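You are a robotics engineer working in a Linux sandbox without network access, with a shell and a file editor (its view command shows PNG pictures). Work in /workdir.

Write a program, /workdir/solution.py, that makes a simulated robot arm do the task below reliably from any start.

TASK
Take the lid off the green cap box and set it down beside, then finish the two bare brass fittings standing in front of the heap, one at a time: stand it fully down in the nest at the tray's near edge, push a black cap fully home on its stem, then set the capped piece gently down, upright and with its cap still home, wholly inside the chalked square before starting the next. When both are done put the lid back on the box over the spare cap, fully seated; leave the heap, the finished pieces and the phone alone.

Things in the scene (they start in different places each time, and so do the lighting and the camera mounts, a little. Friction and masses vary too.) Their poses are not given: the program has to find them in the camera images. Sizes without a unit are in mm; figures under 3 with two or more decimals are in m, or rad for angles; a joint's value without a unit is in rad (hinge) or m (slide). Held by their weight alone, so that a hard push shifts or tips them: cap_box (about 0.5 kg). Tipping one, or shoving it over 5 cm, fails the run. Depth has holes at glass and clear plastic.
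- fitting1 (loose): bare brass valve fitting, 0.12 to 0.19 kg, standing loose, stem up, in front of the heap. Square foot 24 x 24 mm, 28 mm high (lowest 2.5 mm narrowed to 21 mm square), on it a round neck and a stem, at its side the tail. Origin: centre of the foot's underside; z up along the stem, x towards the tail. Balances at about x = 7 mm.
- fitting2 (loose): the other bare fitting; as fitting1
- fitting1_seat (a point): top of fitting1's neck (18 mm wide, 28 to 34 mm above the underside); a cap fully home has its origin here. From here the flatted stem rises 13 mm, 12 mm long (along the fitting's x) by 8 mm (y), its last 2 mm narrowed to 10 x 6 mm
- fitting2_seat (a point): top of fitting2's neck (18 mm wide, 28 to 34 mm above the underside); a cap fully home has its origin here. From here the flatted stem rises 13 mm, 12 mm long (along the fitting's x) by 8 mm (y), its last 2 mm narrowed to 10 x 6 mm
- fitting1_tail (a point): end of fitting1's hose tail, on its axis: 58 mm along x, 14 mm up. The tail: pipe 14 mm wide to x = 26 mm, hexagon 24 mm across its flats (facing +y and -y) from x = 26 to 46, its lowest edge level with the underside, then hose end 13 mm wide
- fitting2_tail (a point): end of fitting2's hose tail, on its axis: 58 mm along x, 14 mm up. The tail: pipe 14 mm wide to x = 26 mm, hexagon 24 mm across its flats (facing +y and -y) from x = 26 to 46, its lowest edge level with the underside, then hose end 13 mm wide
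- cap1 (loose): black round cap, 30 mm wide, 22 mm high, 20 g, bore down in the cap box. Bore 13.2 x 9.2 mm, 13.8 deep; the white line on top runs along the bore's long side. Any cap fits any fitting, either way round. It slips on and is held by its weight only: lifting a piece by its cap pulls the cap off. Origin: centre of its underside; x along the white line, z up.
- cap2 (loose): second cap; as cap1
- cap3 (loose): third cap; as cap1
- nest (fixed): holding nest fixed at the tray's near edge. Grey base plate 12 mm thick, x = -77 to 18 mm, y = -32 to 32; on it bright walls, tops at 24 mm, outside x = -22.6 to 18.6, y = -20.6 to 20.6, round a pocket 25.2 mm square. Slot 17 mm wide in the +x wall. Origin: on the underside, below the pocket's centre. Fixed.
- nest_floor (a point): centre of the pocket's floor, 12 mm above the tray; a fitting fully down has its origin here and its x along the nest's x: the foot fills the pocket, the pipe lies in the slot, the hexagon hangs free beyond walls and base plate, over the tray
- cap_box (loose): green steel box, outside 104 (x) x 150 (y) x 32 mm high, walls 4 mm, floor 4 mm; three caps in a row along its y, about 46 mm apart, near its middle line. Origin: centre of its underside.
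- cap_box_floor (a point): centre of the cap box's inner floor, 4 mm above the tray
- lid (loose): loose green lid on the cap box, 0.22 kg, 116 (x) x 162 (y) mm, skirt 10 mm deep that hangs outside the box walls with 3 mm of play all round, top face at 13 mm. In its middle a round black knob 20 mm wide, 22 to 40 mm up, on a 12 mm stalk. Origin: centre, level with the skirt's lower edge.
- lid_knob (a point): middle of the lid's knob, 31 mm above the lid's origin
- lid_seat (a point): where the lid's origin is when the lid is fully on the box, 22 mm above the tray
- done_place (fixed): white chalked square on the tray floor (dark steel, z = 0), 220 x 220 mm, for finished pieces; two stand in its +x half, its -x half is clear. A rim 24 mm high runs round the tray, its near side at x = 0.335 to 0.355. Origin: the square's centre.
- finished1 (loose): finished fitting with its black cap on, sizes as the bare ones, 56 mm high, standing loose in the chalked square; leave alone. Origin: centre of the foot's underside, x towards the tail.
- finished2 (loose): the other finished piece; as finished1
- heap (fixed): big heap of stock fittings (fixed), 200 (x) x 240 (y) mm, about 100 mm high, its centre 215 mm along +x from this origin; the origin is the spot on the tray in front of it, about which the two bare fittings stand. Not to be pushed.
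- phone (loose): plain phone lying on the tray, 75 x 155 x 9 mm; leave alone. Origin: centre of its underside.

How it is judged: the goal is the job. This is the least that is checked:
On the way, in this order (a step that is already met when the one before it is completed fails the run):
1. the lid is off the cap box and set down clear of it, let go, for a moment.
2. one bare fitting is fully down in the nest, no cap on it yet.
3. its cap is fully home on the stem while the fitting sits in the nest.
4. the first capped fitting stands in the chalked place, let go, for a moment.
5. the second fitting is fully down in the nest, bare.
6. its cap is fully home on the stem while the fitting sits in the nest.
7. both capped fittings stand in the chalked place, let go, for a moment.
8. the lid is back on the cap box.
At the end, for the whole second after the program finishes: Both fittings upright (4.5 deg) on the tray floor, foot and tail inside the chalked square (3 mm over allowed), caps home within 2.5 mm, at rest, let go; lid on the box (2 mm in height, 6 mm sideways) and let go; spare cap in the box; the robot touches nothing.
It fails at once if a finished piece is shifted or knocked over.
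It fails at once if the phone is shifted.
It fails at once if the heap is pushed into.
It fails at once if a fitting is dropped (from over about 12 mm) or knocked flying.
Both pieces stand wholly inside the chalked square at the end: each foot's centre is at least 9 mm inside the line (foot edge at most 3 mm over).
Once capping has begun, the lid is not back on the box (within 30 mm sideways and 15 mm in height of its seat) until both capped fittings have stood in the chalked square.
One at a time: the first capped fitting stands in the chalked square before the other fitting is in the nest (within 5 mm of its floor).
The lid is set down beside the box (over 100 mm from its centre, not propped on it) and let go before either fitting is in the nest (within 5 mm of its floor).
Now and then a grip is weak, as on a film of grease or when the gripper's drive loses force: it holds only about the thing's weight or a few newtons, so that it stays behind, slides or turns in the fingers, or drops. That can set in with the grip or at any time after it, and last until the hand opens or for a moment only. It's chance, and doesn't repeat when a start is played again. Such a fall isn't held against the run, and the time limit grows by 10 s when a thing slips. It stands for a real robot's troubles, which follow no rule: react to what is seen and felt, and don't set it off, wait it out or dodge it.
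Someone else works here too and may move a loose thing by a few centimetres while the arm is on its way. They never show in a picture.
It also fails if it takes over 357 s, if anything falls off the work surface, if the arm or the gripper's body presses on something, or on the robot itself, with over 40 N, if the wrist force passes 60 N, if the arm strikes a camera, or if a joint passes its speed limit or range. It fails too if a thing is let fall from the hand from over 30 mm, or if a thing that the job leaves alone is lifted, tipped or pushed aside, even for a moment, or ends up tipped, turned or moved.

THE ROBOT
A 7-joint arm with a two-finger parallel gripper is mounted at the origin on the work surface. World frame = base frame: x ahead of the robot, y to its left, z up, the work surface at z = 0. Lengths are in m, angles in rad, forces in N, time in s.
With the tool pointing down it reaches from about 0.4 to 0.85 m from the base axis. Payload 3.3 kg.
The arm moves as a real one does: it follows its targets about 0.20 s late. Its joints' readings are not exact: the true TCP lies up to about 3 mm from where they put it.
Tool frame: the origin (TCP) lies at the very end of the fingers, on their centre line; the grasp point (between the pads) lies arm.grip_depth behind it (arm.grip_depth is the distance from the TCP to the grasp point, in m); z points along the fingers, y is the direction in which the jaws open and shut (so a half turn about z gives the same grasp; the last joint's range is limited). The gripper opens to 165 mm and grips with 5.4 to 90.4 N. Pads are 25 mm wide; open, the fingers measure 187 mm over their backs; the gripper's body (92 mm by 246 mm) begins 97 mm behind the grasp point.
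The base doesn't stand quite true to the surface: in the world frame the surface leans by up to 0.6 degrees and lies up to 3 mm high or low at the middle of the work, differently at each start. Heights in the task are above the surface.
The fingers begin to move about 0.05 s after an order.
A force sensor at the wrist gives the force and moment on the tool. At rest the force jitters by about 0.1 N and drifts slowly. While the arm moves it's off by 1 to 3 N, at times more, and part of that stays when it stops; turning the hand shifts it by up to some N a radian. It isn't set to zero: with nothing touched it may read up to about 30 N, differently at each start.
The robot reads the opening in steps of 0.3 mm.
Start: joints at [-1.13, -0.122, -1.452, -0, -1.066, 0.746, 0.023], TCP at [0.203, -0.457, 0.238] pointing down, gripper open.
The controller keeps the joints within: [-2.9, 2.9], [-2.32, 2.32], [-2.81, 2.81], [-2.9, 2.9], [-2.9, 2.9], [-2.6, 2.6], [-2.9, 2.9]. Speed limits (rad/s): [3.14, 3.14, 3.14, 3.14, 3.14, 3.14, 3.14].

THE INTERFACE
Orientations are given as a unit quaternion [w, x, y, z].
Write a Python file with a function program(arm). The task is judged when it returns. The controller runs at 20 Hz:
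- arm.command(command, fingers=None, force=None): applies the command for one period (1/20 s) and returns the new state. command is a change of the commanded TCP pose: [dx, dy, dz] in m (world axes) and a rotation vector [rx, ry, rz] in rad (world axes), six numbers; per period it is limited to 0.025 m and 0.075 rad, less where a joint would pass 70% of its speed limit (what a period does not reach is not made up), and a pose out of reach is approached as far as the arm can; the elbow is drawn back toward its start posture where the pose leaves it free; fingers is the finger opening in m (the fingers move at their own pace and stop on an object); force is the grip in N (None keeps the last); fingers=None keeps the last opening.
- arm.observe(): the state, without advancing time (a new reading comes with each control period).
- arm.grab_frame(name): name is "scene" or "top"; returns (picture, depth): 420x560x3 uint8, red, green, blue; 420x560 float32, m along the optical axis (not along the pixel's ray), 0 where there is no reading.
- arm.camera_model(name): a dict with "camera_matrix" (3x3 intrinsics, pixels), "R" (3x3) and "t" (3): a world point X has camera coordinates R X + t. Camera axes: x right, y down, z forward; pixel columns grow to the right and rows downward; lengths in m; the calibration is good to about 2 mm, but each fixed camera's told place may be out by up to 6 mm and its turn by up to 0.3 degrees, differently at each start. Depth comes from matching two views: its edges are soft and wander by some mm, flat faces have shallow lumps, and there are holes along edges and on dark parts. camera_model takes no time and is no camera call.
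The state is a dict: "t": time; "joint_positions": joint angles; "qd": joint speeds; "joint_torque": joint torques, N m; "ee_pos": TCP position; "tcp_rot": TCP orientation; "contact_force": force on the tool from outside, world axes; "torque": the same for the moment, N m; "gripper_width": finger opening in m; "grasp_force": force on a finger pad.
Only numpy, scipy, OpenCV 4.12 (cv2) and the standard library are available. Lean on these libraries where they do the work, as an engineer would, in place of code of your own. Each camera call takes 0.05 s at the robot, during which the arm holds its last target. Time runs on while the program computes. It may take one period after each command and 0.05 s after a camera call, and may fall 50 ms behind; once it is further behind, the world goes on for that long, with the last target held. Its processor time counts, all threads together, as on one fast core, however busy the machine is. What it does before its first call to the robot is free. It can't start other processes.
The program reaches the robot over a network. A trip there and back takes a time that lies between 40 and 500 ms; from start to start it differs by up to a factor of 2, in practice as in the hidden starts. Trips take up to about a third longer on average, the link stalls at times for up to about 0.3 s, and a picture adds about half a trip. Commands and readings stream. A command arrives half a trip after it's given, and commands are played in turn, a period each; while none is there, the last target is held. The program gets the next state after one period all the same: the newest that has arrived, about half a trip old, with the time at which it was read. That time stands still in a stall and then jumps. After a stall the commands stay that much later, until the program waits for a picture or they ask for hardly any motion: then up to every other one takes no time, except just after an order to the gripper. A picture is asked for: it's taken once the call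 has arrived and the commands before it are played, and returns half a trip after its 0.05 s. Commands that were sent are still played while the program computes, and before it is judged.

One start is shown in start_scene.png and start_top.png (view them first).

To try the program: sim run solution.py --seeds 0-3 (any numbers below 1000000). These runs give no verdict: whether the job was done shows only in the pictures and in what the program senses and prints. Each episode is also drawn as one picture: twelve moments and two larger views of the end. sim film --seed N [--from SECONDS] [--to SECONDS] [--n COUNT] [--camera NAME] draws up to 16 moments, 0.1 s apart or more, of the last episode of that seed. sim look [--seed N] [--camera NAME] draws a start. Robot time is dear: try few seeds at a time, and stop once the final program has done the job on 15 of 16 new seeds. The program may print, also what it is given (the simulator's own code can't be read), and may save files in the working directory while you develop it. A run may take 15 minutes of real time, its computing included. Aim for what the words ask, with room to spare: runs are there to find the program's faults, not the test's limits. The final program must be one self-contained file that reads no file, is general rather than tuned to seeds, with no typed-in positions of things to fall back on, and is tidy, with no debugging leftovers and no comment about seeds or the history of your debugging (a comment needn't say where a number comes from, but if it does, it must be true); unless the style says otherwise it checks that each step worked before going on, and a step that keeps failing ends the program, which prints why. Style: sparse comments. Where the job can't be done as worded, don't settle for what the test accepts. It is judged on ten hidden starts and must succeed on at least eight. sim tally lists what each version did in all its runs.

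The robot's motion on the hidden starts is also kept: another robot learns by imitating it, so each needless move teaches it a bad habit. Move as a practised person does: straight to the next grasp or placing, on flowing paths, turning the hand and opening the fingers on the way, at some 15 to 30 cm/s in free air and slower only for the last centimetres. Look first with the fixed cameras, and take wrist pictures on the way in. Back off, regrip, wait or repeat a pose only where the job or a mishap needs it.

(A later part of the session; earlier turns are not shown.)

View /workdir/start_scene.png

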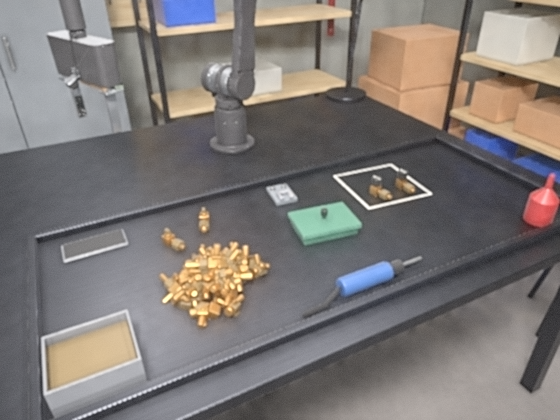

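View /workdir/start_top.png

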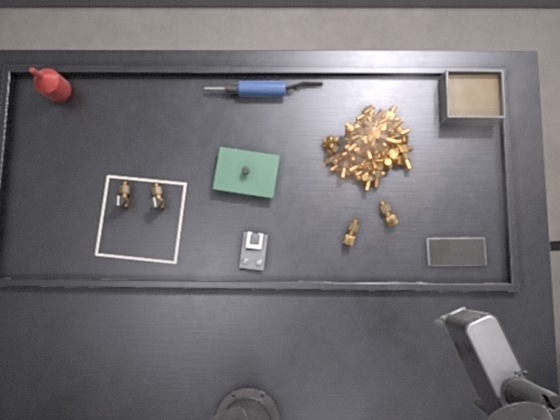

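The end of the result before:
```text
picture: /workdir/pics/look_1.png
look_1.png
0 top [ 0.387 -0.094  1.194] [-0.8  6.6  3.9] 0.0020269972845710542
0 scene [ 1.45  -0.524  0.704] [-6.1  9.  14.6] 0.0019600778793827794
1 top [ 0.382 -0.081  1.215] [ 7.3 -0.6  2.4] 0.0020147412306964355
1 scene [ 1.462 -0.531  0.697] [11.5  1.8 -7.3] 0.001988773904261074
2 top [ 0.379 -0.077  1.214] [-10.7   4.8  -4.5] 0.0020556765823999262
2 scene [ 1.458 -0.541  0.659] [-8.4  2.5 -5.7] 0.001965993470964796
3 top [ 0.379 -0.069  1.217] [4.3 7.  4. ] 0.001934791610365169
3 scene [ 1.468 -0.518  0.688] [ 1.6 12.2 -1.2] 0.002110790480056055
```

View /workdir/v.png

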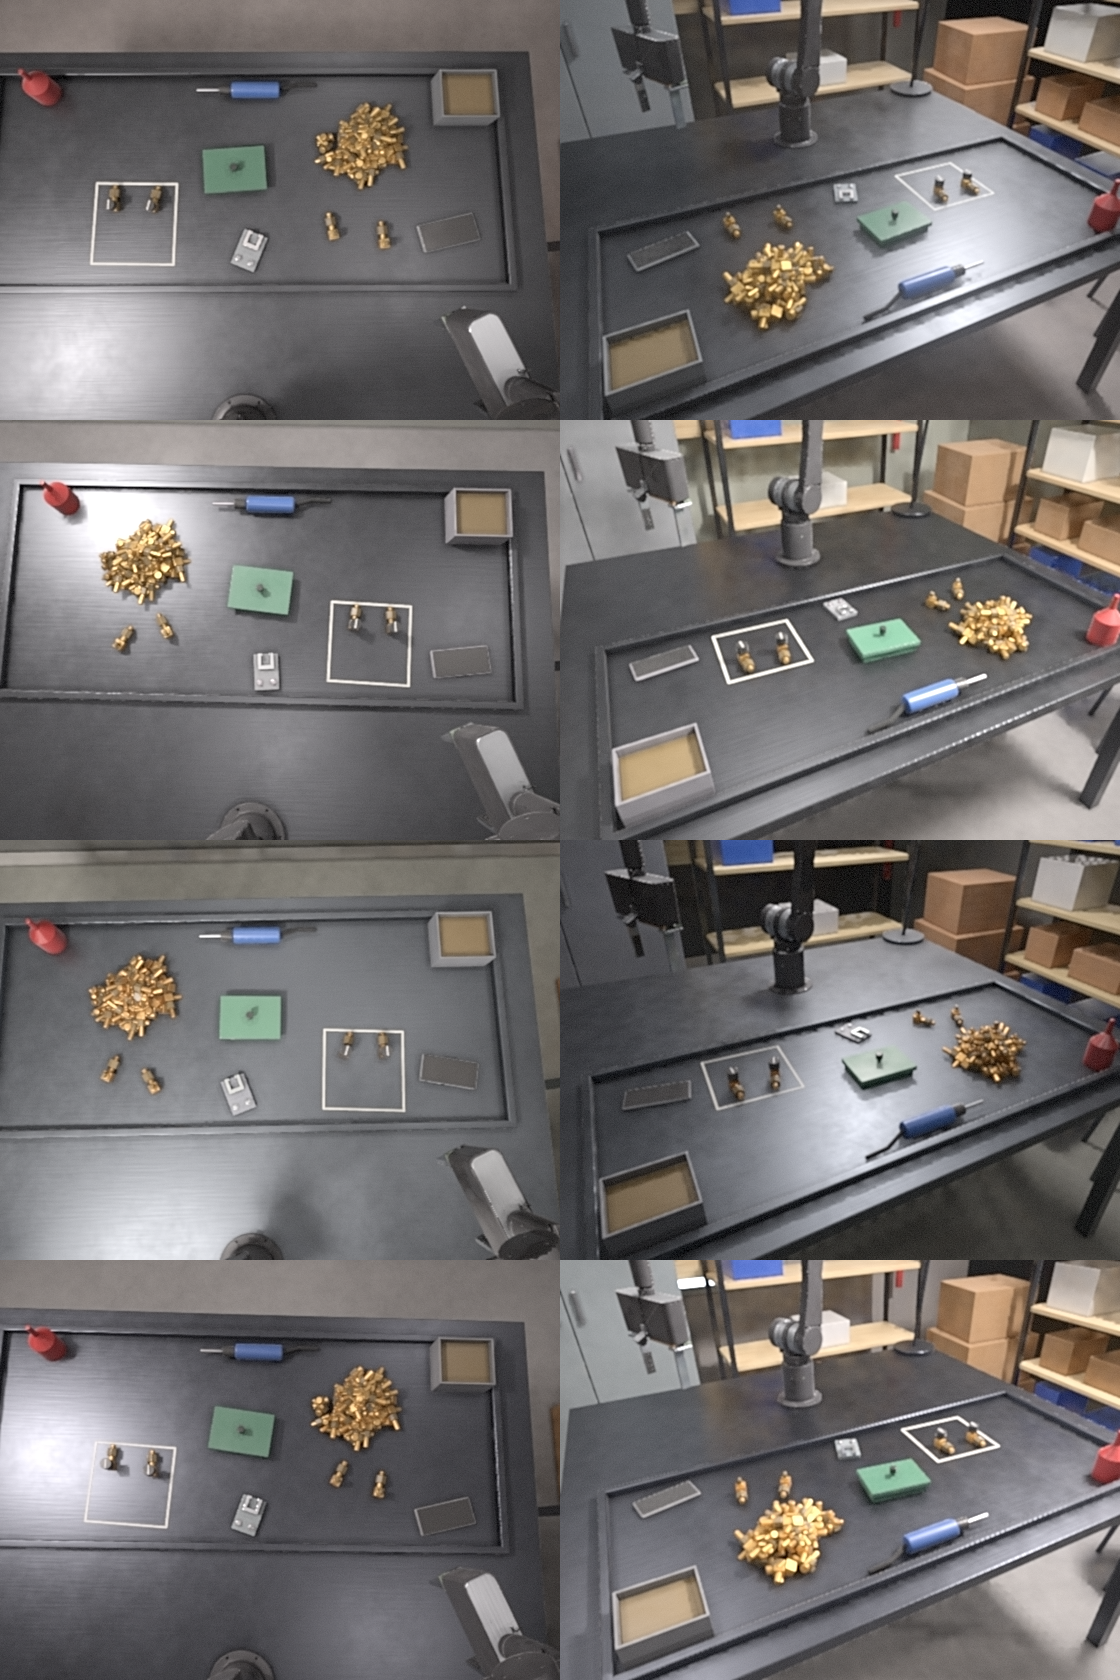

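```bash
cd /workdir; cat > vis.py <<'E'
import cv2
import numpy as np
from scipy.spatial.transform import Rotation as Rot

cv2.setNumThreads(1)
MM = 1e-3


def rot2(a):
    return np.array([[np.cos(a), -np.sin(a)], [np.sin(a), np.cos(a)]])


def wrap(a, period=2 * np.pi):
    return (a + period / 2) % period - period / 2


def at(pose, x, y=0.0):
    return np.asarray(pose[:2]) + rot2(pose[2]) @ (x, y)


def rect(x0, x1, y0, y1):
    return np.array([[x0, y0], [x1, y0], [x1, y1], [x0, y1]], float)


def disc(r, x=0.0, y=0.0, n=12):
    a = (np.arange(n) + 0.5) * 2 * np.pi / n
    r = r * np.sqrt(2 * np.pi / n / np.sin(2 * np.pi / n))
    return np.c_[x + r * np.cos(a), y + r * np.sin(a)]


def prism(outline, a, b, name, along_x=False):
    """Faces (corners, normal, shade name) of a convex prism given in mm."""
    n = len(outline)
    lo, hi = (np.c_[outline, np.full(n, h)] * MM for h in (a, b))
    if along_x:
        lo, hi = lo[:, [2, 0, 1]], hi[:, [2, 0, 1]]
    quads = [np.array([lo[i - 1], lo[i], hi[i], hi[i - 1]]) for i in range(n)]
    faces = []
    for k, q in enumerate(quads + [lo[::-1], hi]):
        normal = np.cross(q[1] - q[0], q[2] - q[1])
        shade = k * min(n, 6) // n if k < n else -1 - (k - n)
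        faces.append((q, normal, (name, shade)))
    return faces


HEXAGON = np.array([[12, 6.93], [0, 13.86], [-12, 6.93], [-12, -6.93], [0, -13.86], [12, -6.93]]) + (0, 14)
FITTING = [prism(disc(6.5, 0, 14), 46, 58, "pipe", True),
           prism(HEXAGON, 26, 46, "hex", True),
           prism(disc(7, 0, 14), 12, 26, "pipe", True),
           prism(rect(-12, 12, -12, 12), 1, 28, "foot"),
           prism(disc(9), 28, 34, "neck"),
           prism(rect(-6, 6, -4, 4), 34, 47, "foot")]
CAP = [prism(disc(15), 0, 22, "cap"), prism(rect(-13, 13, -2, 2), 22, 22.3, "line")[-1:]]
NEST = [prism(rect(-77, 18, -32, 32), 0, 12, "base"),
        prism(rect(-22.6, -12.6, -20.6, 20.6), 12, 24, "wall"),
        prism(rect(-12.6, 12.6, 12.6, 20.6), 12, 24, "wall"),
        prism(rect(-12.6, 12.6, -20.6, -12.6), 12, 24, "wall"),
        prism(rect(12.6, 18.6, 8.5, 20.6), 12, 24, "wall"),
        prism(rect(12.6, 18.6, -20.6, -8.5), 12, 24, "wall")]
LID = [prism(rect(-58, 58, -81, 81), 0, 13, "lid"), prism(disc(6), 13, 22, "knob"), prism(disc(10), 22, 40, "knob")]


class Camera:
    """A fixed camera, referred to the tray: z is height above the tray floor."""

    def __init__(self, model):
        self.K, self.R, self.t = (np.array(model[k], float) for k in ("camera_matrix", "R", "t"))
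        v, u = np.mgrid[:420, :560]
        self.rays = np.dstack([(u - self.K[0, 2]) / self.K[0, 0], (v - self.K[1, 2]) / self.K[1, 1],
                               np.ones(u.shape)]).astype(np.float32)

    @property
    def eye(self):
        return -self.R.T @ self.t

    def project(self, P):
        q = (P @ self.R.T + self.t) @ self.K.T
        return q[..., :2] / q[..., 2:]

    def ground(self, uv, z):
        d = np.c_[uv, np.ones(len(uv))] @ np.linalg.inv(self.K).T @ self.R
        return (self.eye + d * ((z - self.eye[2]) / d[:, 2:]))[:, :2]

    def cloud(self, depth):
        P = (self.rays * depth[..., None] - self.t.astype(np.float32)) @ self.R.astype(np.float32)
        P[depth == 0] = np.nan
        return P

    def rebase(self, R, t):
        """Change frames so that old coordinates are R @ new + t."""
        self.t = self.t + self.R @ t
        self.R = self.R @ R

    def level(self, depth):
        P = self.cloud(depth)[::3, ::3].reshape(-1, 3)
        P = P[(P[:, 0] > 0.38) & (P[:, 0] < 0.85) & (abs(P[:, 1]) < 0.55) & (abs(P[:, 2]) < 0.03)]
        for _ in range(6):
            A = np.c_[P[:, 0] - 0.55, P[:, 1], np.ones(len(P))]
            c = np.linalg.lstsq(A, P[:, 2], rcond=None)[0]
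            r = P[:, 2] - A @ c
            P = P[abs(r) < 2.2 * r.std()]
        R = Rot.from_rotvec([c[1], -c[0], 0]).as_matrix()
        self.rebase(R, (0.55, 0, c[2]) - R @ (0.55, 0, 0))
        return c


class Sketch:
    """Fits a solid model to a picture; the colour of every face is left free."""

    def __init__(self, cam, picture, model, pose, z=0.0, margin=4, fine=6, blur=0.7, gain=None):
        self.cam, self.z, self.fine, self.blur = cam, z, fine, blur
        faces = [(i, f) for i, part in enumerate(model) for f in part]
        self.points = np.vstack([f[0] for _, f in faces])
        ends = np.cumsum([len(f[0]) for _, f in faces])
        eye = np.r_[rot2(-pose[2]) @ (cam.eye[:2] - pose[:2]), cam.eye[2] - z]
        corners = [np.vstack([f[0] for f in part]) for part in model]
        order = [np.linalg.norm(c.mean(0) - eye) for c in corners]
        shades = {}
        self.faces = []
        for k in sorted(range(len(faces)), key=lambda k: -order[faces[k][0]]):
            q, normal, shade = faces[k][1]
            if normal @ (eye - q[0]) > 0:
                self.faces.append((ends[k] - len(q), ends[k], shades.setdefault(shade, len(shades) + 1)))
        self.shades = shades
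        uv = self.pixels(pose)
        self.lo = np.maximum(np.floor(uv.min(0)).astype(int) - margin, 0)
        hi = np.minimum(np.ceil(uv.max(0)).astype(int) + margin + 1, (560, 420))
        self.w, self.h = hi - self.lo
        self.patch = picture[self.lo[1]:hi[1], self.lo[0]:hi[0]].astype(np.float32)
        self.data = self.patch.reshape(self.w * self.h, -1)
        if gain is not None:
            self.data = self.data @ gain
        v, u = np.mgrid[:self.h * fine, :self.w * fine] // fine
        self.cell = (v * self.w + u).ravel() * (len(shades) + 1)
        v, u = np.mgrid[-1:1:self.h * 1j, -1:1:self.w * 1j]
        self.ramp = np.c_[u.ravel(), v.ravel()]

    def pixels(self, pose):
        xy = self.points[:, :2] @ rot2(pose[2]).T + pose[:2]
        return self.cam.project(np.c_[xy, self.points[:, 2] + self.z])

    def cover(self, pose):
        uv = np.round(((self.pixels(pose) - self.lo + 0.5) * self.fine - 0.5) * 16).astype(np.int32)
        canvas = np.zeros((self.h * self.fine, self.w * self.fine), np.uint8)
        for a, b, shade in self.faces:
            cv2.fillConvexPoly(canvas, uv[a:b], shade, cv2.LINE_8, 4)
        n = len(self.shades) + 1
        C = np.bincount(self.cell + canvas.ravel(), minlength=self.w * self.h * n).astype(np.float32)
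        C = cv2.GaussianBlur(C.reshape(self.h, self.w, n), (5, 5), self.blur).reshape(-1, n) / self.fine ** 2
        return np.c_[C, C[:, :1] * self.ramp]

    def solve(self, A, w):
        return np.linalg.solve(A.T @ (A * w) + 0.02 * np.eye(A.shape[1]), A.T @ (self.data * w))

    def fit(self, pose, rounds=6):
        pose = np.array(pose, float)
        steps = np.array([1.0 * MM, 1.0 * MM, 1.5 * MM / np.abs(self.points[:, :2]).max()])
        w = np.ones((len(self.data), 1))
        for _ in range(rounds):
            A = self.cover(pose)
            colours = self.solve(A, w)
            r = self.data - A @ colours
            e = (r ** 2).sum(1, keepdims=True)
            w = 1 / (1 + e / (4 * e.mean()))
            J = np.stack([(self.cover(pose + d) - self.cover(pose - d)) @ colours / 2 for d in np.diag(steps)], -1)
            flat = J.reshape(len(A), -1)
            flat = flat - A @ np.linalg.solve(A.T @ (A * w) + 0.02 * np.eye(A.shape[1]), A.T @ (flat * w))
            J = (flat * np.sqrt(w)).reshape(-1, 3)
            d = np.clip(np.linalg.lstsq(J, (r * np.sqrt(w)).ravel(), rcond=None)[0], -2.5, 2.5)
            pose += d * steps
            if abs(d).max() < 0.05:
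                break
        self.colours, self.drawn = colours, A @ colours
        self.misfit = np.sqrt(e.mean() / self.data.var(0).sum())
        return pose


def blobs(mask, least):
    n, labels, stats, _ = cv2.connectedComponentsWithStats(mask.astype(np.uint8))
    return [np.argwhere(labels == i)[:, ::-1] for i in range(1, n) if stats[i, cv2.CC_STAT_AREA] >= least]


def box_of(xy):
    """Centre, direction of the long side, long and short side."""
    c, (a, b), deg = cv2.minAreaRect((xy / MM).astype(np.float32))
    return np.array(c) * MM, np.radians(deg) + (np.pi / 2 if b > a else 0), max(a, b) * MM, min(a, b) * MM


def brass(picture):
    r, g, b = np.moveaxis(picture.astype(np.float32), -1, 0)
    return (r - b > 0.2 * r + 8) & (g - b > 0.3 * (r - b))


def green(picture):
    r, g, b = np.moveaxis(picture.astype(np.float32), -1, 0)
    return (g - r > 0.08 * g + 4) & (g - b > 0.04 * g + 2)
E
cat > t1.py <<'E'
from vis import *
import pickle,time,sys
tiles=[]
def show(s):
    a=np.hstack([s.patch,s.drawn.reshape(s.patch.shape),128+2*(s.patch-s.drawn.reshape(s.patch.shape))]).clip(0,255).astype(np.uint8)
    f=min(540/a.shape[1],220/a.shape[0]); a=cv2.resize(a,None,fx=f,fy=f,interpolation=cv2.INTER_NEAREST)
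    t=np.zeros((222,545,3),np.uint8); t[:a.shape[0],:a.shape[1]]=a; tiles.append(t)
def pr(n,p,s): print(n,np.round(p[:2]*1000,2),round(np.degrees(p[2]),2),round(s.misfit,3))
for k in range(4):
    o=pickle.load(open('d/s%d.pkl'%k,'rb'))
    cams={}
    for n in ('top','scene'):
        cams[n]=Camera(o[n+'_m']); cams[n].level(o[n][0][1])
    cam=cams['top']; pic,dep=o['top'][0]; P=cam.cloud(dep); H=cv2.blur(np.nan_to_num(P[...,2]),(3,3))
    tray=(P[...,0]>.365)&(P[...,0]<.8)&(abs(P[...,1])<.55)
    items=[]
    c,a,L,W=box_of(cam.ground(max(blobs(green(pic),100),key=len),.035)); items.append(('lid',LID,np.r_[c,wrap(a-np.pi/2,np.pi)],.022))
    for b in blobs((H>.007)&tray,60):
        xy=cam.ground(b,.015); c,a,L,W=box_of(xy); h=H[b[:,1],b[:,0]]
        br=brass(pic)[b[:,1],b[:,0]].mean()
        a=wrap(a,np.pi)
        if .08<L<.115 and .055<W<.085 and br<.1: items.append(('nest',NEST,np.r_[at([*c,a],.029),a],0))
        if .05<L<.09 and br>.4 and h.max()<.048 and c[0]<.56: items.append(('fit',FITTING,np.r_[at([*c,a],-.021),a],0))
    for name,M,p0,z in items:
        for n in cams:
            for j in (0,1):
                t=time.time()
                s=Sketch(cams[n],o[n][j][0],M,p0,z,margin=5); p=s.fit(p0,12)
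                s=Sketch(cams[n],o[n][j][0],M,p,z); p=s.fit(p); pr('%d %s %s %.2fs'%(k,name,n,time.time()-t),p,s)
            if n=='top': p0=p
            if k in(0,2): show(s)
while len(tiles)%2: tiles.append(tiles[0]*0)
cv2.imwrite('v.png',np.vstack([np.hstack(tiles[i:i+2]) for i in range(0,len(tiles),2)])[...,::-1])
E
OMP_NUM_THREADS=1 python3 t1.py
```

View /workdir/v.png

```text
0 lid top 0.14s [660.17  29.95] 3.78 0.352
0 lid top 0.13s [660.22  29.99] 3.82 0.353
0 lid scene 0.27s [661.17  25.72] 3.14 0.653
0 lid scene 0.19s [661.32  25.62] 3.29 0.644
0 fit top 0.07s [ 487.54 -231.8 ] 11.06 0.474
0 fit top 0.07s [ 487.51 -231.88] 11.14 0.475
0 fit scene 0.08s [ 484.62 -229.87] 9.79 0.477
0 fit scene 0.07s [ 484.63 -229.91] 9.82 0.477
0 nest top 0.05s [ 496.74 -537.23] -75.78 0.481
0 nest top 0.05s [ 496.63 -537.26] -75.89 0.48
0 nest scene 0.13s [ 490.11 -545.1 ] -76.77 0.823
0 nest scene 0.14s [ 491.23 -549.86] -76.75 0.814
0 fit top 0.07s [ 463.61 -365.96] 6.36 0.523
0 fit top 0.08s [ 463.57 -365.9 ] 6.27 0.525
0 fit scene 0.10s [ 459.14 -361.69] 5.99 0.462
0 fit scene 0.09s [ 459.36 -361.72] 6.23 0.459
0 nest top 0.09s [474.28 -20.56] -22.4 0.336
0 nest top 0.07s [474.25 -20.53] -22.35 0.334
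0 nest scene 0.03s [473.22 -22.28] -22.69 0.288
0 nest scene 0.03s [473.25 -22.18] -22.72 0.29
1 lid top 0.20s [635.54  -9.26] -5.88 0.345
1 lid top 0.09s [635.58  -9.18] -5.9 0.346
1 lid scene 0.11s [632.24  -2.1 ] -5.75 0.32
1 lid scene 0.12s [632.21  -2.09] -5.75 0.32
1 fit top 0.05s [517.12 237.14] 29.54 0.503
1 fit top 0.06s [517.07 237.2 ] 29.28 0.511
1 fit scene 0.11s [513.18 244.77] 31.78 0.412
1 fit scene 0.09s [513.11 244.84] 31.84 0.412
1 fit top 0.10s [481.12 362.61] -30.74 0.582
1 fit top 0.11s [481.19 362.58] -30.75 0.58
1 fit scene 0.08s [474.19 375.51] -28.23 0.375
1 fit scene 0.07s [473.75 375.95] -28.34 0.373
1 nest top 0.04s [448.75 -27.75] 2.88 0.37
1 nest top 0.05s [448.77 -27.74] 2.9 0.37
1 nest scene 0.08s [443.62 -21.91] 3.57 0.49
1 nest scene 0.09s [443.79 -21.89] 3.36 0.492
2 lid top 0.04s [639.27   4.09] -1.57 0.286
2 lid top 0.05s [639.29   4.1 ] -1.58 0.287
2 lid scene 0.17s [645.6   -6.71] -1.42 0.636
2 lid scene 0.18s [645.57  -6.76] -1.42 0.636
2 fit top 0.11s [488.74 386.16] -24.99 0.519
2 fit top 0.10s [488.65 386.  ] -24.91 0.517
2 fit scene 0.06s [492.68 379.28] -24.51 0.59
2 fit scene 0.06s [492.87 379.67] -24.97 0.595
2 nest top 0.06s [ 491.44 -475.42] 79.36 0.561
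2 nest top 0.05s [ 491.43 -475.43] 79.34 0.559
2 nest scene 0.12s [ 493.6  -483.21] 79.06 0.686
2 nest scene 0.11s [ 493.23 -483.27] 79.31 0.684
2 fit top 0.10s [456.12 258.61] 30.29 0.615
2 fit top 0.10s [456.17 258.78] 29.78 0.617
2 fit scene 0.09s [465.88 248.83] 37.34 0.52
2 fit scene 0.09s [466.19 248.33] 38.52 0.576
2 nest top 0.09s [460.89  47.51] 20.79 0.44
2 nest top 0.13s [460.98  47.56] 20.75 0.447
2 nest scene 0.06s [464.12  41.65] 19.67 0.596
2 nest scene 0.06s [464.1   41.68] 19.67 0.591
3 lid top 0.11s [654.64  15.69] -7.55 0.314
3 lid top 0.14s [654.58  15.74] -7.56 0.315
3 lid scene 0.22s [648.85  21.23] -7.77 0.406
3 lid scene 0.25s [648.61  21.14] -7.81 0.405
3 fit top 0.08s [ 528.47 -239.24] -26.64 0.387
3 fit top 0.05s [ 528.27 -239.66] -26.58 0.386
3 fit scene 0.05s [ 521.16 -236.34] -27.99 0.54
3 fit scene 0.06s [ 521.01 -236.28] -27.89 0.564
3 fit top 0.09s [ 498.68 -357.68] -10.22 0.383
3 fit top 0.08s [ 498.73 -357.9 ] -9.96 0.388
3 fit scene 0.08s [ 493.87 -351.08] -13.98 0.347
3 fit scene 0.07s [ 493.97 -351.15] -13.87 0.344
3 nest top 0.16s [461.47 -17.31] -18.7 0.387
3 nest top 0.12s [461.52 -17.04] -18.6 0.387
3 nest scene 0.07s [452.66 -11.95] -19.01 0.321
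3 nest scene 0.06s [452.71 -11.92] -18.98 0.318
3 nest top 0.13s [ 449.68 -527.83] -74.3 0.955
3 nest top 0.14s [ 450.24 -527.39] -73.27 0.953
3 nest scene 0.11s [ 447.97 -530.38] -77.16 0.733
3 nest scene 0.15s [ 447.86 -530.49] -77.06 0.733
```

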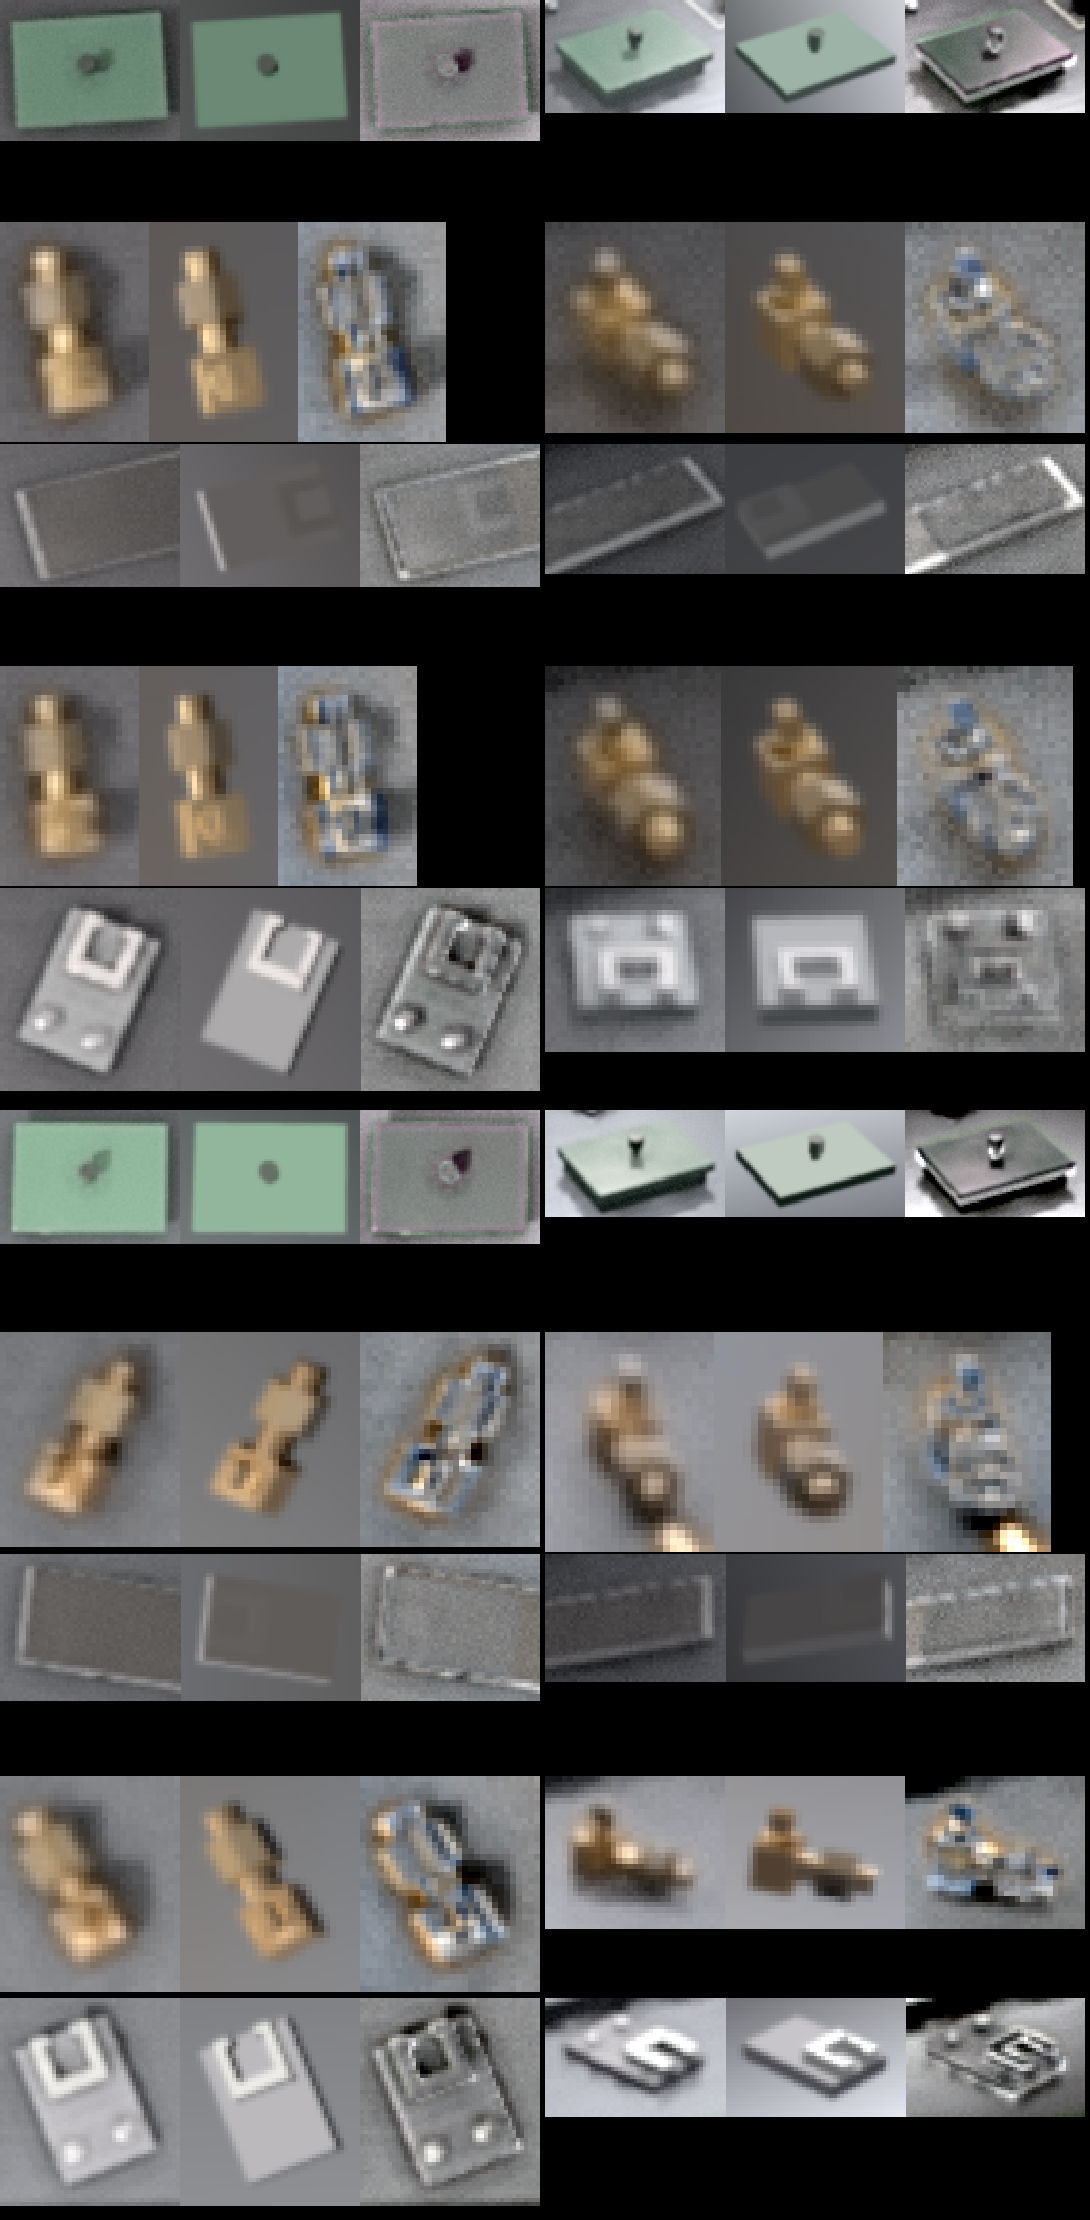

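```bash
cd /workdir; cat > logw.py <<'E'

import pickle as _pk, os as _os
class _Rec:
    def __init__(s,arm): s.a=arm; s.grip_depth=arm.grip_depth; s.log=[]; s.pics=[]; s.marks=[]; s.extra={}
    def observe(s): return s.a.observe()
    def camera_model(s,n): return s.a.camera_model(n)
    def command(s,c,fingers=None,force=None):
        st=s.a.command(c,fingers=fingers,force=force); s.log.append((np.array(c),fingers,force,st)); return st
    def grab_frame(s,n):
        f=s.a.grab_frame(n); s.pics.append((n,len(s.log),s.a.observe(),f)); return f
_inner=program
def program(arm):
    global REC
    r=REC=_Rec(arm); s0=arm.observe()
    try: _inner(r)
    finally:
        for i in range(10): arm.command(np.zeros(6))
        r.grab_frame('top'); r.grab_frame('scene')
        k=len(_os.listdir('/workdir/r'))
        _pk.dump(dict(s0=s0,log=r.log,pics=r.pics,marks=r.marks,extra=r.extra,top=arm.camera_model('top'),scene=arm.camera_model('scene')),open('/workdir/r/%d.pkl'%k,'wb')); print('saved',k)
E
cat > e1.py <<'E'

def mark(s): REC.marks.append((len(REC.log),s))
def down(yaw): return Rot.from_euler('z',yaw)*Rot.from_euler('x',np.pi)
class H:
    def __init__(s,arm):
        s.arm=arm; s.s=arm.observe(); s.p=s.s['ee_pos'].copy(); s.R=Rot.from_quat(s.s['tcp_rot'],scalar_first=True)
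    def step(s,p=None,R=None,f=None,F=None):
        p=s.p if p is None else np.array(p,float); R=s.R if R is None else R
        s.s=s.arm.command(np.r_[p-s.p,(R*s.R.inv()).as_rotvec()],fingers=f,force=F); s.p=p; s.R=R
    def wait(s,T,f=None,F=None):
        for i in range(int(T*20)): s.step(f=f,F=F)
    def go(s,p,yaw=None,v=.2,f=None):
        p=np.array(p,float); p0,R0=s.p,s.R; r=np.zeros(3) if yaw is None else (down(yaw)*R0.inv()).as_rotvec()
        n=int(max(np.linalg.norm(p-p0)/v,np.linalg.norm(r)/.8,.3)*20*1.3)
        for i in range(1,n+1):
            u=(1-np.cos(np.pi*i/n))/2; s.step(p0+(p-p0)*u,Rot.from_rotvec(r*u)*R0,f)
    def touch(s,d,v,thr,dist):
        s.wait(.6); f0=s.s['contact_force'].copy(); d=np.array(d,float)
        for i in range(int(dist/v*20)):
            s.step(s.p+d*v/20)
            if (f0-s.s['contact_force'])@d>thr: break
        s.wait(.8); print('touch',np.round(s.p*1000,2),np.round(s.s['ee_pos']*1000,2),np.round(s.s['contact_force']-f0,2))
    def look(s):
        s.wait(.3); return s.arm.grab_frame('top'),s.arm.grab_frame('scene')
def survey(arm):
    cam=Camera(arm.camera_model('top')); pic,dep=arm.grab_frame('top'); arm.grab_frame('scene'); pl=cam.level(dep)
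    P=cam.cloud(dep); Hh=cv2.blur(np.nan_to_num(P[...,2]),(3,3))
    tray=(P[...,0]>.365)&(P[...,0]<.8)&(abs(P[...,1])<.43)
    items=[]
    c,a,L,W=box_of(cam.ground(max(blobs(green(pic),100),key=len),.035)); items.append(('lid',LID,np.r_[c,wrap(a-np.pi/2,np.pi)],.022))
    for b in blobs((Hh>.007)&tray,60):
        xy=cam.ground(b,.015); c,a,L,W=box_of(xy); h=Hh[b[:,1],b[:,0]]
        br=brass(pic)[b[:,1],b[:,0]].mean(); a=wrap(a,np.pi)
        if .08<L<.115 and .055<W<.085 and br<.1 and abs(c[1])<.2: items.append(('nest',NEST,np.r_[at([*c,a],.029),a],0))
        if .05<L<.09 and br>.4 and h.max()<.048 and c[0]<.56: items.append(('fit',FITTING,np.r_[at([*c,a],-.021),a],0))
    o={}
    for n,M,p,z in items:
        p=Sketch(cam,pic,M,p,z,margin=5).fit(p,12); o.setdefault(n,[]).append(p)
    print(o,pl); return cam,o,pl
def program(arm):
    h=H(arm); cam,o,pl=survey(arm); lid=o['lid'][0]; nest=o['nest'][0]; fit=o['fit'][0]; side=-np.sign(fit[1])
    Y=np.pi
    mark('go'); h.go([*lid[:2],.11],Y+lid[2],f=.05); h.look()
    h.go([*lid[:2],.046]); h.look(); mark('close'); h.wait(1.2,0,30); print(h.s['gripper_width'],h.s['grasp_force']); h.look()
    mark('lift'); h.go([*lid[:2],.09]); h.look()
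    h.go([.73,side*.24,.09]); h.go([.73,side*.24,.034]); h.look(); mark('liddown'); h.touch([0,0,-1],.006,4,.025)
    h.wait(.8,.05); h.go([.73,side*.24,.09]);
    g=at(fit,.036); h.go([*g,.09],Y+fit[2]); h.look()
    h.go([*g,.008]); h.look(); mark('closefit'); h.wait(1.2,0,50); print(h.s['gripper_width'],h.s['grasp_force']); h.look()
    mark('liftfit'); h.go([*g,.04]); h.wait(1); h.look()
    n=at(nest,.036); h.go([*n,.04],Y+nest[2]); h.look(); mark('nest'); h.touch([0,0,-1],.004,3,.025); h.look()
    mark('press')
    for i in range(3):
        h.go(h.p+[0,0,-.0005]); h.wait(.6); print(h.p[2],h.s['ee_pos'][2],h.s['contact_force'],h.s['torque'])
    h.look()
E
mkdir -p r; cat vis.py e1.py logw.py > x.py; sim run x.py --seeds 0
```

```text
seed 0: ran (42.14 s, 0.95 s of it while the program computed)
  peaks (forces smoothed over 0.04 s; joint_speed as a share of its limit): {'wrist_N': 6.7, 'joint_speed': 0.37}
  printed:
    {'lid': [array([0.66022309, 0.02993079, 0.06588424])], 'fit': [array([ 0.48742881, -0.23179833,  0.19324408]), array([ 0.46355808, -0.36567456,  0.1053074 ])], 'nest': [array([ 0.47428328, -0.02057379, -0.39124293])]} [-0.00123291  0.0067202   0.00391307]
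    0.019435 30.001925826072693
    touch [730. 240.  22.] [731.26 238.5   26.66] [-0.45 -0.86  7.68]
    0.024219 48.79628310363377
    touch [507.56 -34.3   30.4 ] [507.25 -37.82  32.65] [-0.52 -2.27  2.87]
    0.02990000000000006 0.0326204265929938 [  3.8601424    6.07544498 -16.95986959] [-0.72723121  0.03591512  0.18313202]
    0.029400000000000058 0.032434014597954475 [  3.74039172   5.86950942 -15.69659356] [-0.71546992  0.10659943  0.21355962]
    0.028900000000000058 0.03226760817614937 [  3.82123019   5.96149152 -14.6925992 ] [-0.6885318   0.17042576  0.21638046]
    saved 0
seed 0 drawn, picture: /workdir/pics/film_5_0.png
1 run
```

View /workdir/pics/film_5_0.png

```bash
cd /workdir; cat > pl.py <<'E'
import pickle,sys,numpy as np,cv2
from scipy.spatial.transform import Rotation as Rot
def load(k):
    o=pickle.load(open('r/%s.pkl'%k,'rb')); L=o['log']
    g=lambda n:np.array([l[3][n] for l in L])
    o.update(t=g('t'),p=g('ee_pos'),F=g('contact_force'),M=g('torque'),w=g('gripper_width'),gf=g('grasp_force'),q=g('joint_positions'),cmd=o['s0']['ee_pos']+np.cumsum([l[0][:3] for l in L],0),quat=g('tcp_rot'))
    return o
def plot(panels,a,b,marks=(),fn='v.png',W=1500,Hh=200):
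    ims=[]
    for name,Y in panels:
        Y=np.array(Y[a:b],float).reshape(len(Y[a:b]),-1); im=np.full((Hh,W,3),255,np.uint8); lo,hi=Y.min(),Y.max()+1e-9
        st=10**np.floor(np.log10((hi-lo)/2)); st*=2 if (hi-lo)/st>10 else 1
        fy=lambda y:Hh-8-(y-lo)/(hi-lo)*(Hh-16); fx=lambda i:50+i/len(Y)*(W-55)
        for y in np.arange(np.ceil(lo/st)*st,hi,st):
            cv2.line(im,(50,int(fy(y))),(W,int(fy(y))),(225,)*3); cv2.putText(im,'%.4g'%y,(0,int(fy(y))+4),0,.38,(0,0,0))
        for i in range(a,a+len(Y)):
            if i%(20 if len(Y)<600 else 100)==0: cv2.line(im,(int(fx(i-a)),0),(int(fx(i-a)),Hh),(235,)*3); cv2.putText(im,str(i),(int(fx(i-a)),Hh-2),0,.33,(90,)*3)
        for i,s in marks:
            if a<=i<a+len(Y): cv2.line(im,(int(fx(i-a)),0),(int(fx(i-a)),Hh),(150,)*3); len(ims)==0 and cv2.putText(im,s[:14],(int(fx(i-a)),24+(i*7)%90),0,.4,(120,0,120))
        for j in range(Y.shape[1]):
            cv2.polylines(im,[np.c_[fx(np.arange(len(Y))),fy(Y[:,j])].astype(np.int32)],False,[(0,0,255),(0,160,0),(255,0,0),(0,0,0),(200,0,200),(0,180,180),(128,128,128)][j],1,cv2.LINE_AA)
        cv2.putText(im,name,(60,12),0,.5,(0,0,0)); ims.append(im)
    cv2.imwrite(fn,np.vstack(ims))
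if __name__=='__main__':
    o=load(sys.argv[1]); a,b=(int(sys.argv[2]),int(sys.argv[3])) if len(sys.argv)>2 else (0,len(o['t']))
    plot([('z',np.c_[o['cmd'][:,2],o['p'][:,2]]*1e3),('xy',(np.c_[o['cmd'][:,:2],o['p'][:,:2]]-np.tile(o['p'][a,:2],2))*1e3),('p-cmd',np.clip((o['p']-o['cmd'])*1e3,-6,6)),('F',o['F']-o['F'][a]),('M',o['M']-o['M'][a]),('w,gf',np.c_[np.minimum(o['w']*1e3,70),o['gf']])],a,b,o['marks'])
E
python3 pl.py 0; python3 -c "
from pl import *
o=load(0); P=[p[3][0] for p in o['pics']]
T=[np.vstack([P[i][60:330,130:440],P[i+1][60:330,130:440]]) for i in range(2,len(P),2)]
T+= [T[0]*0]*(12-len(T))
cv2.imwrite('v2.png',np.vstack([np.hstack(T[:6]),np.hstack(T[6:12])])[...,::-1])"
```

View /workdir/v.png

View /workdir/v2.png

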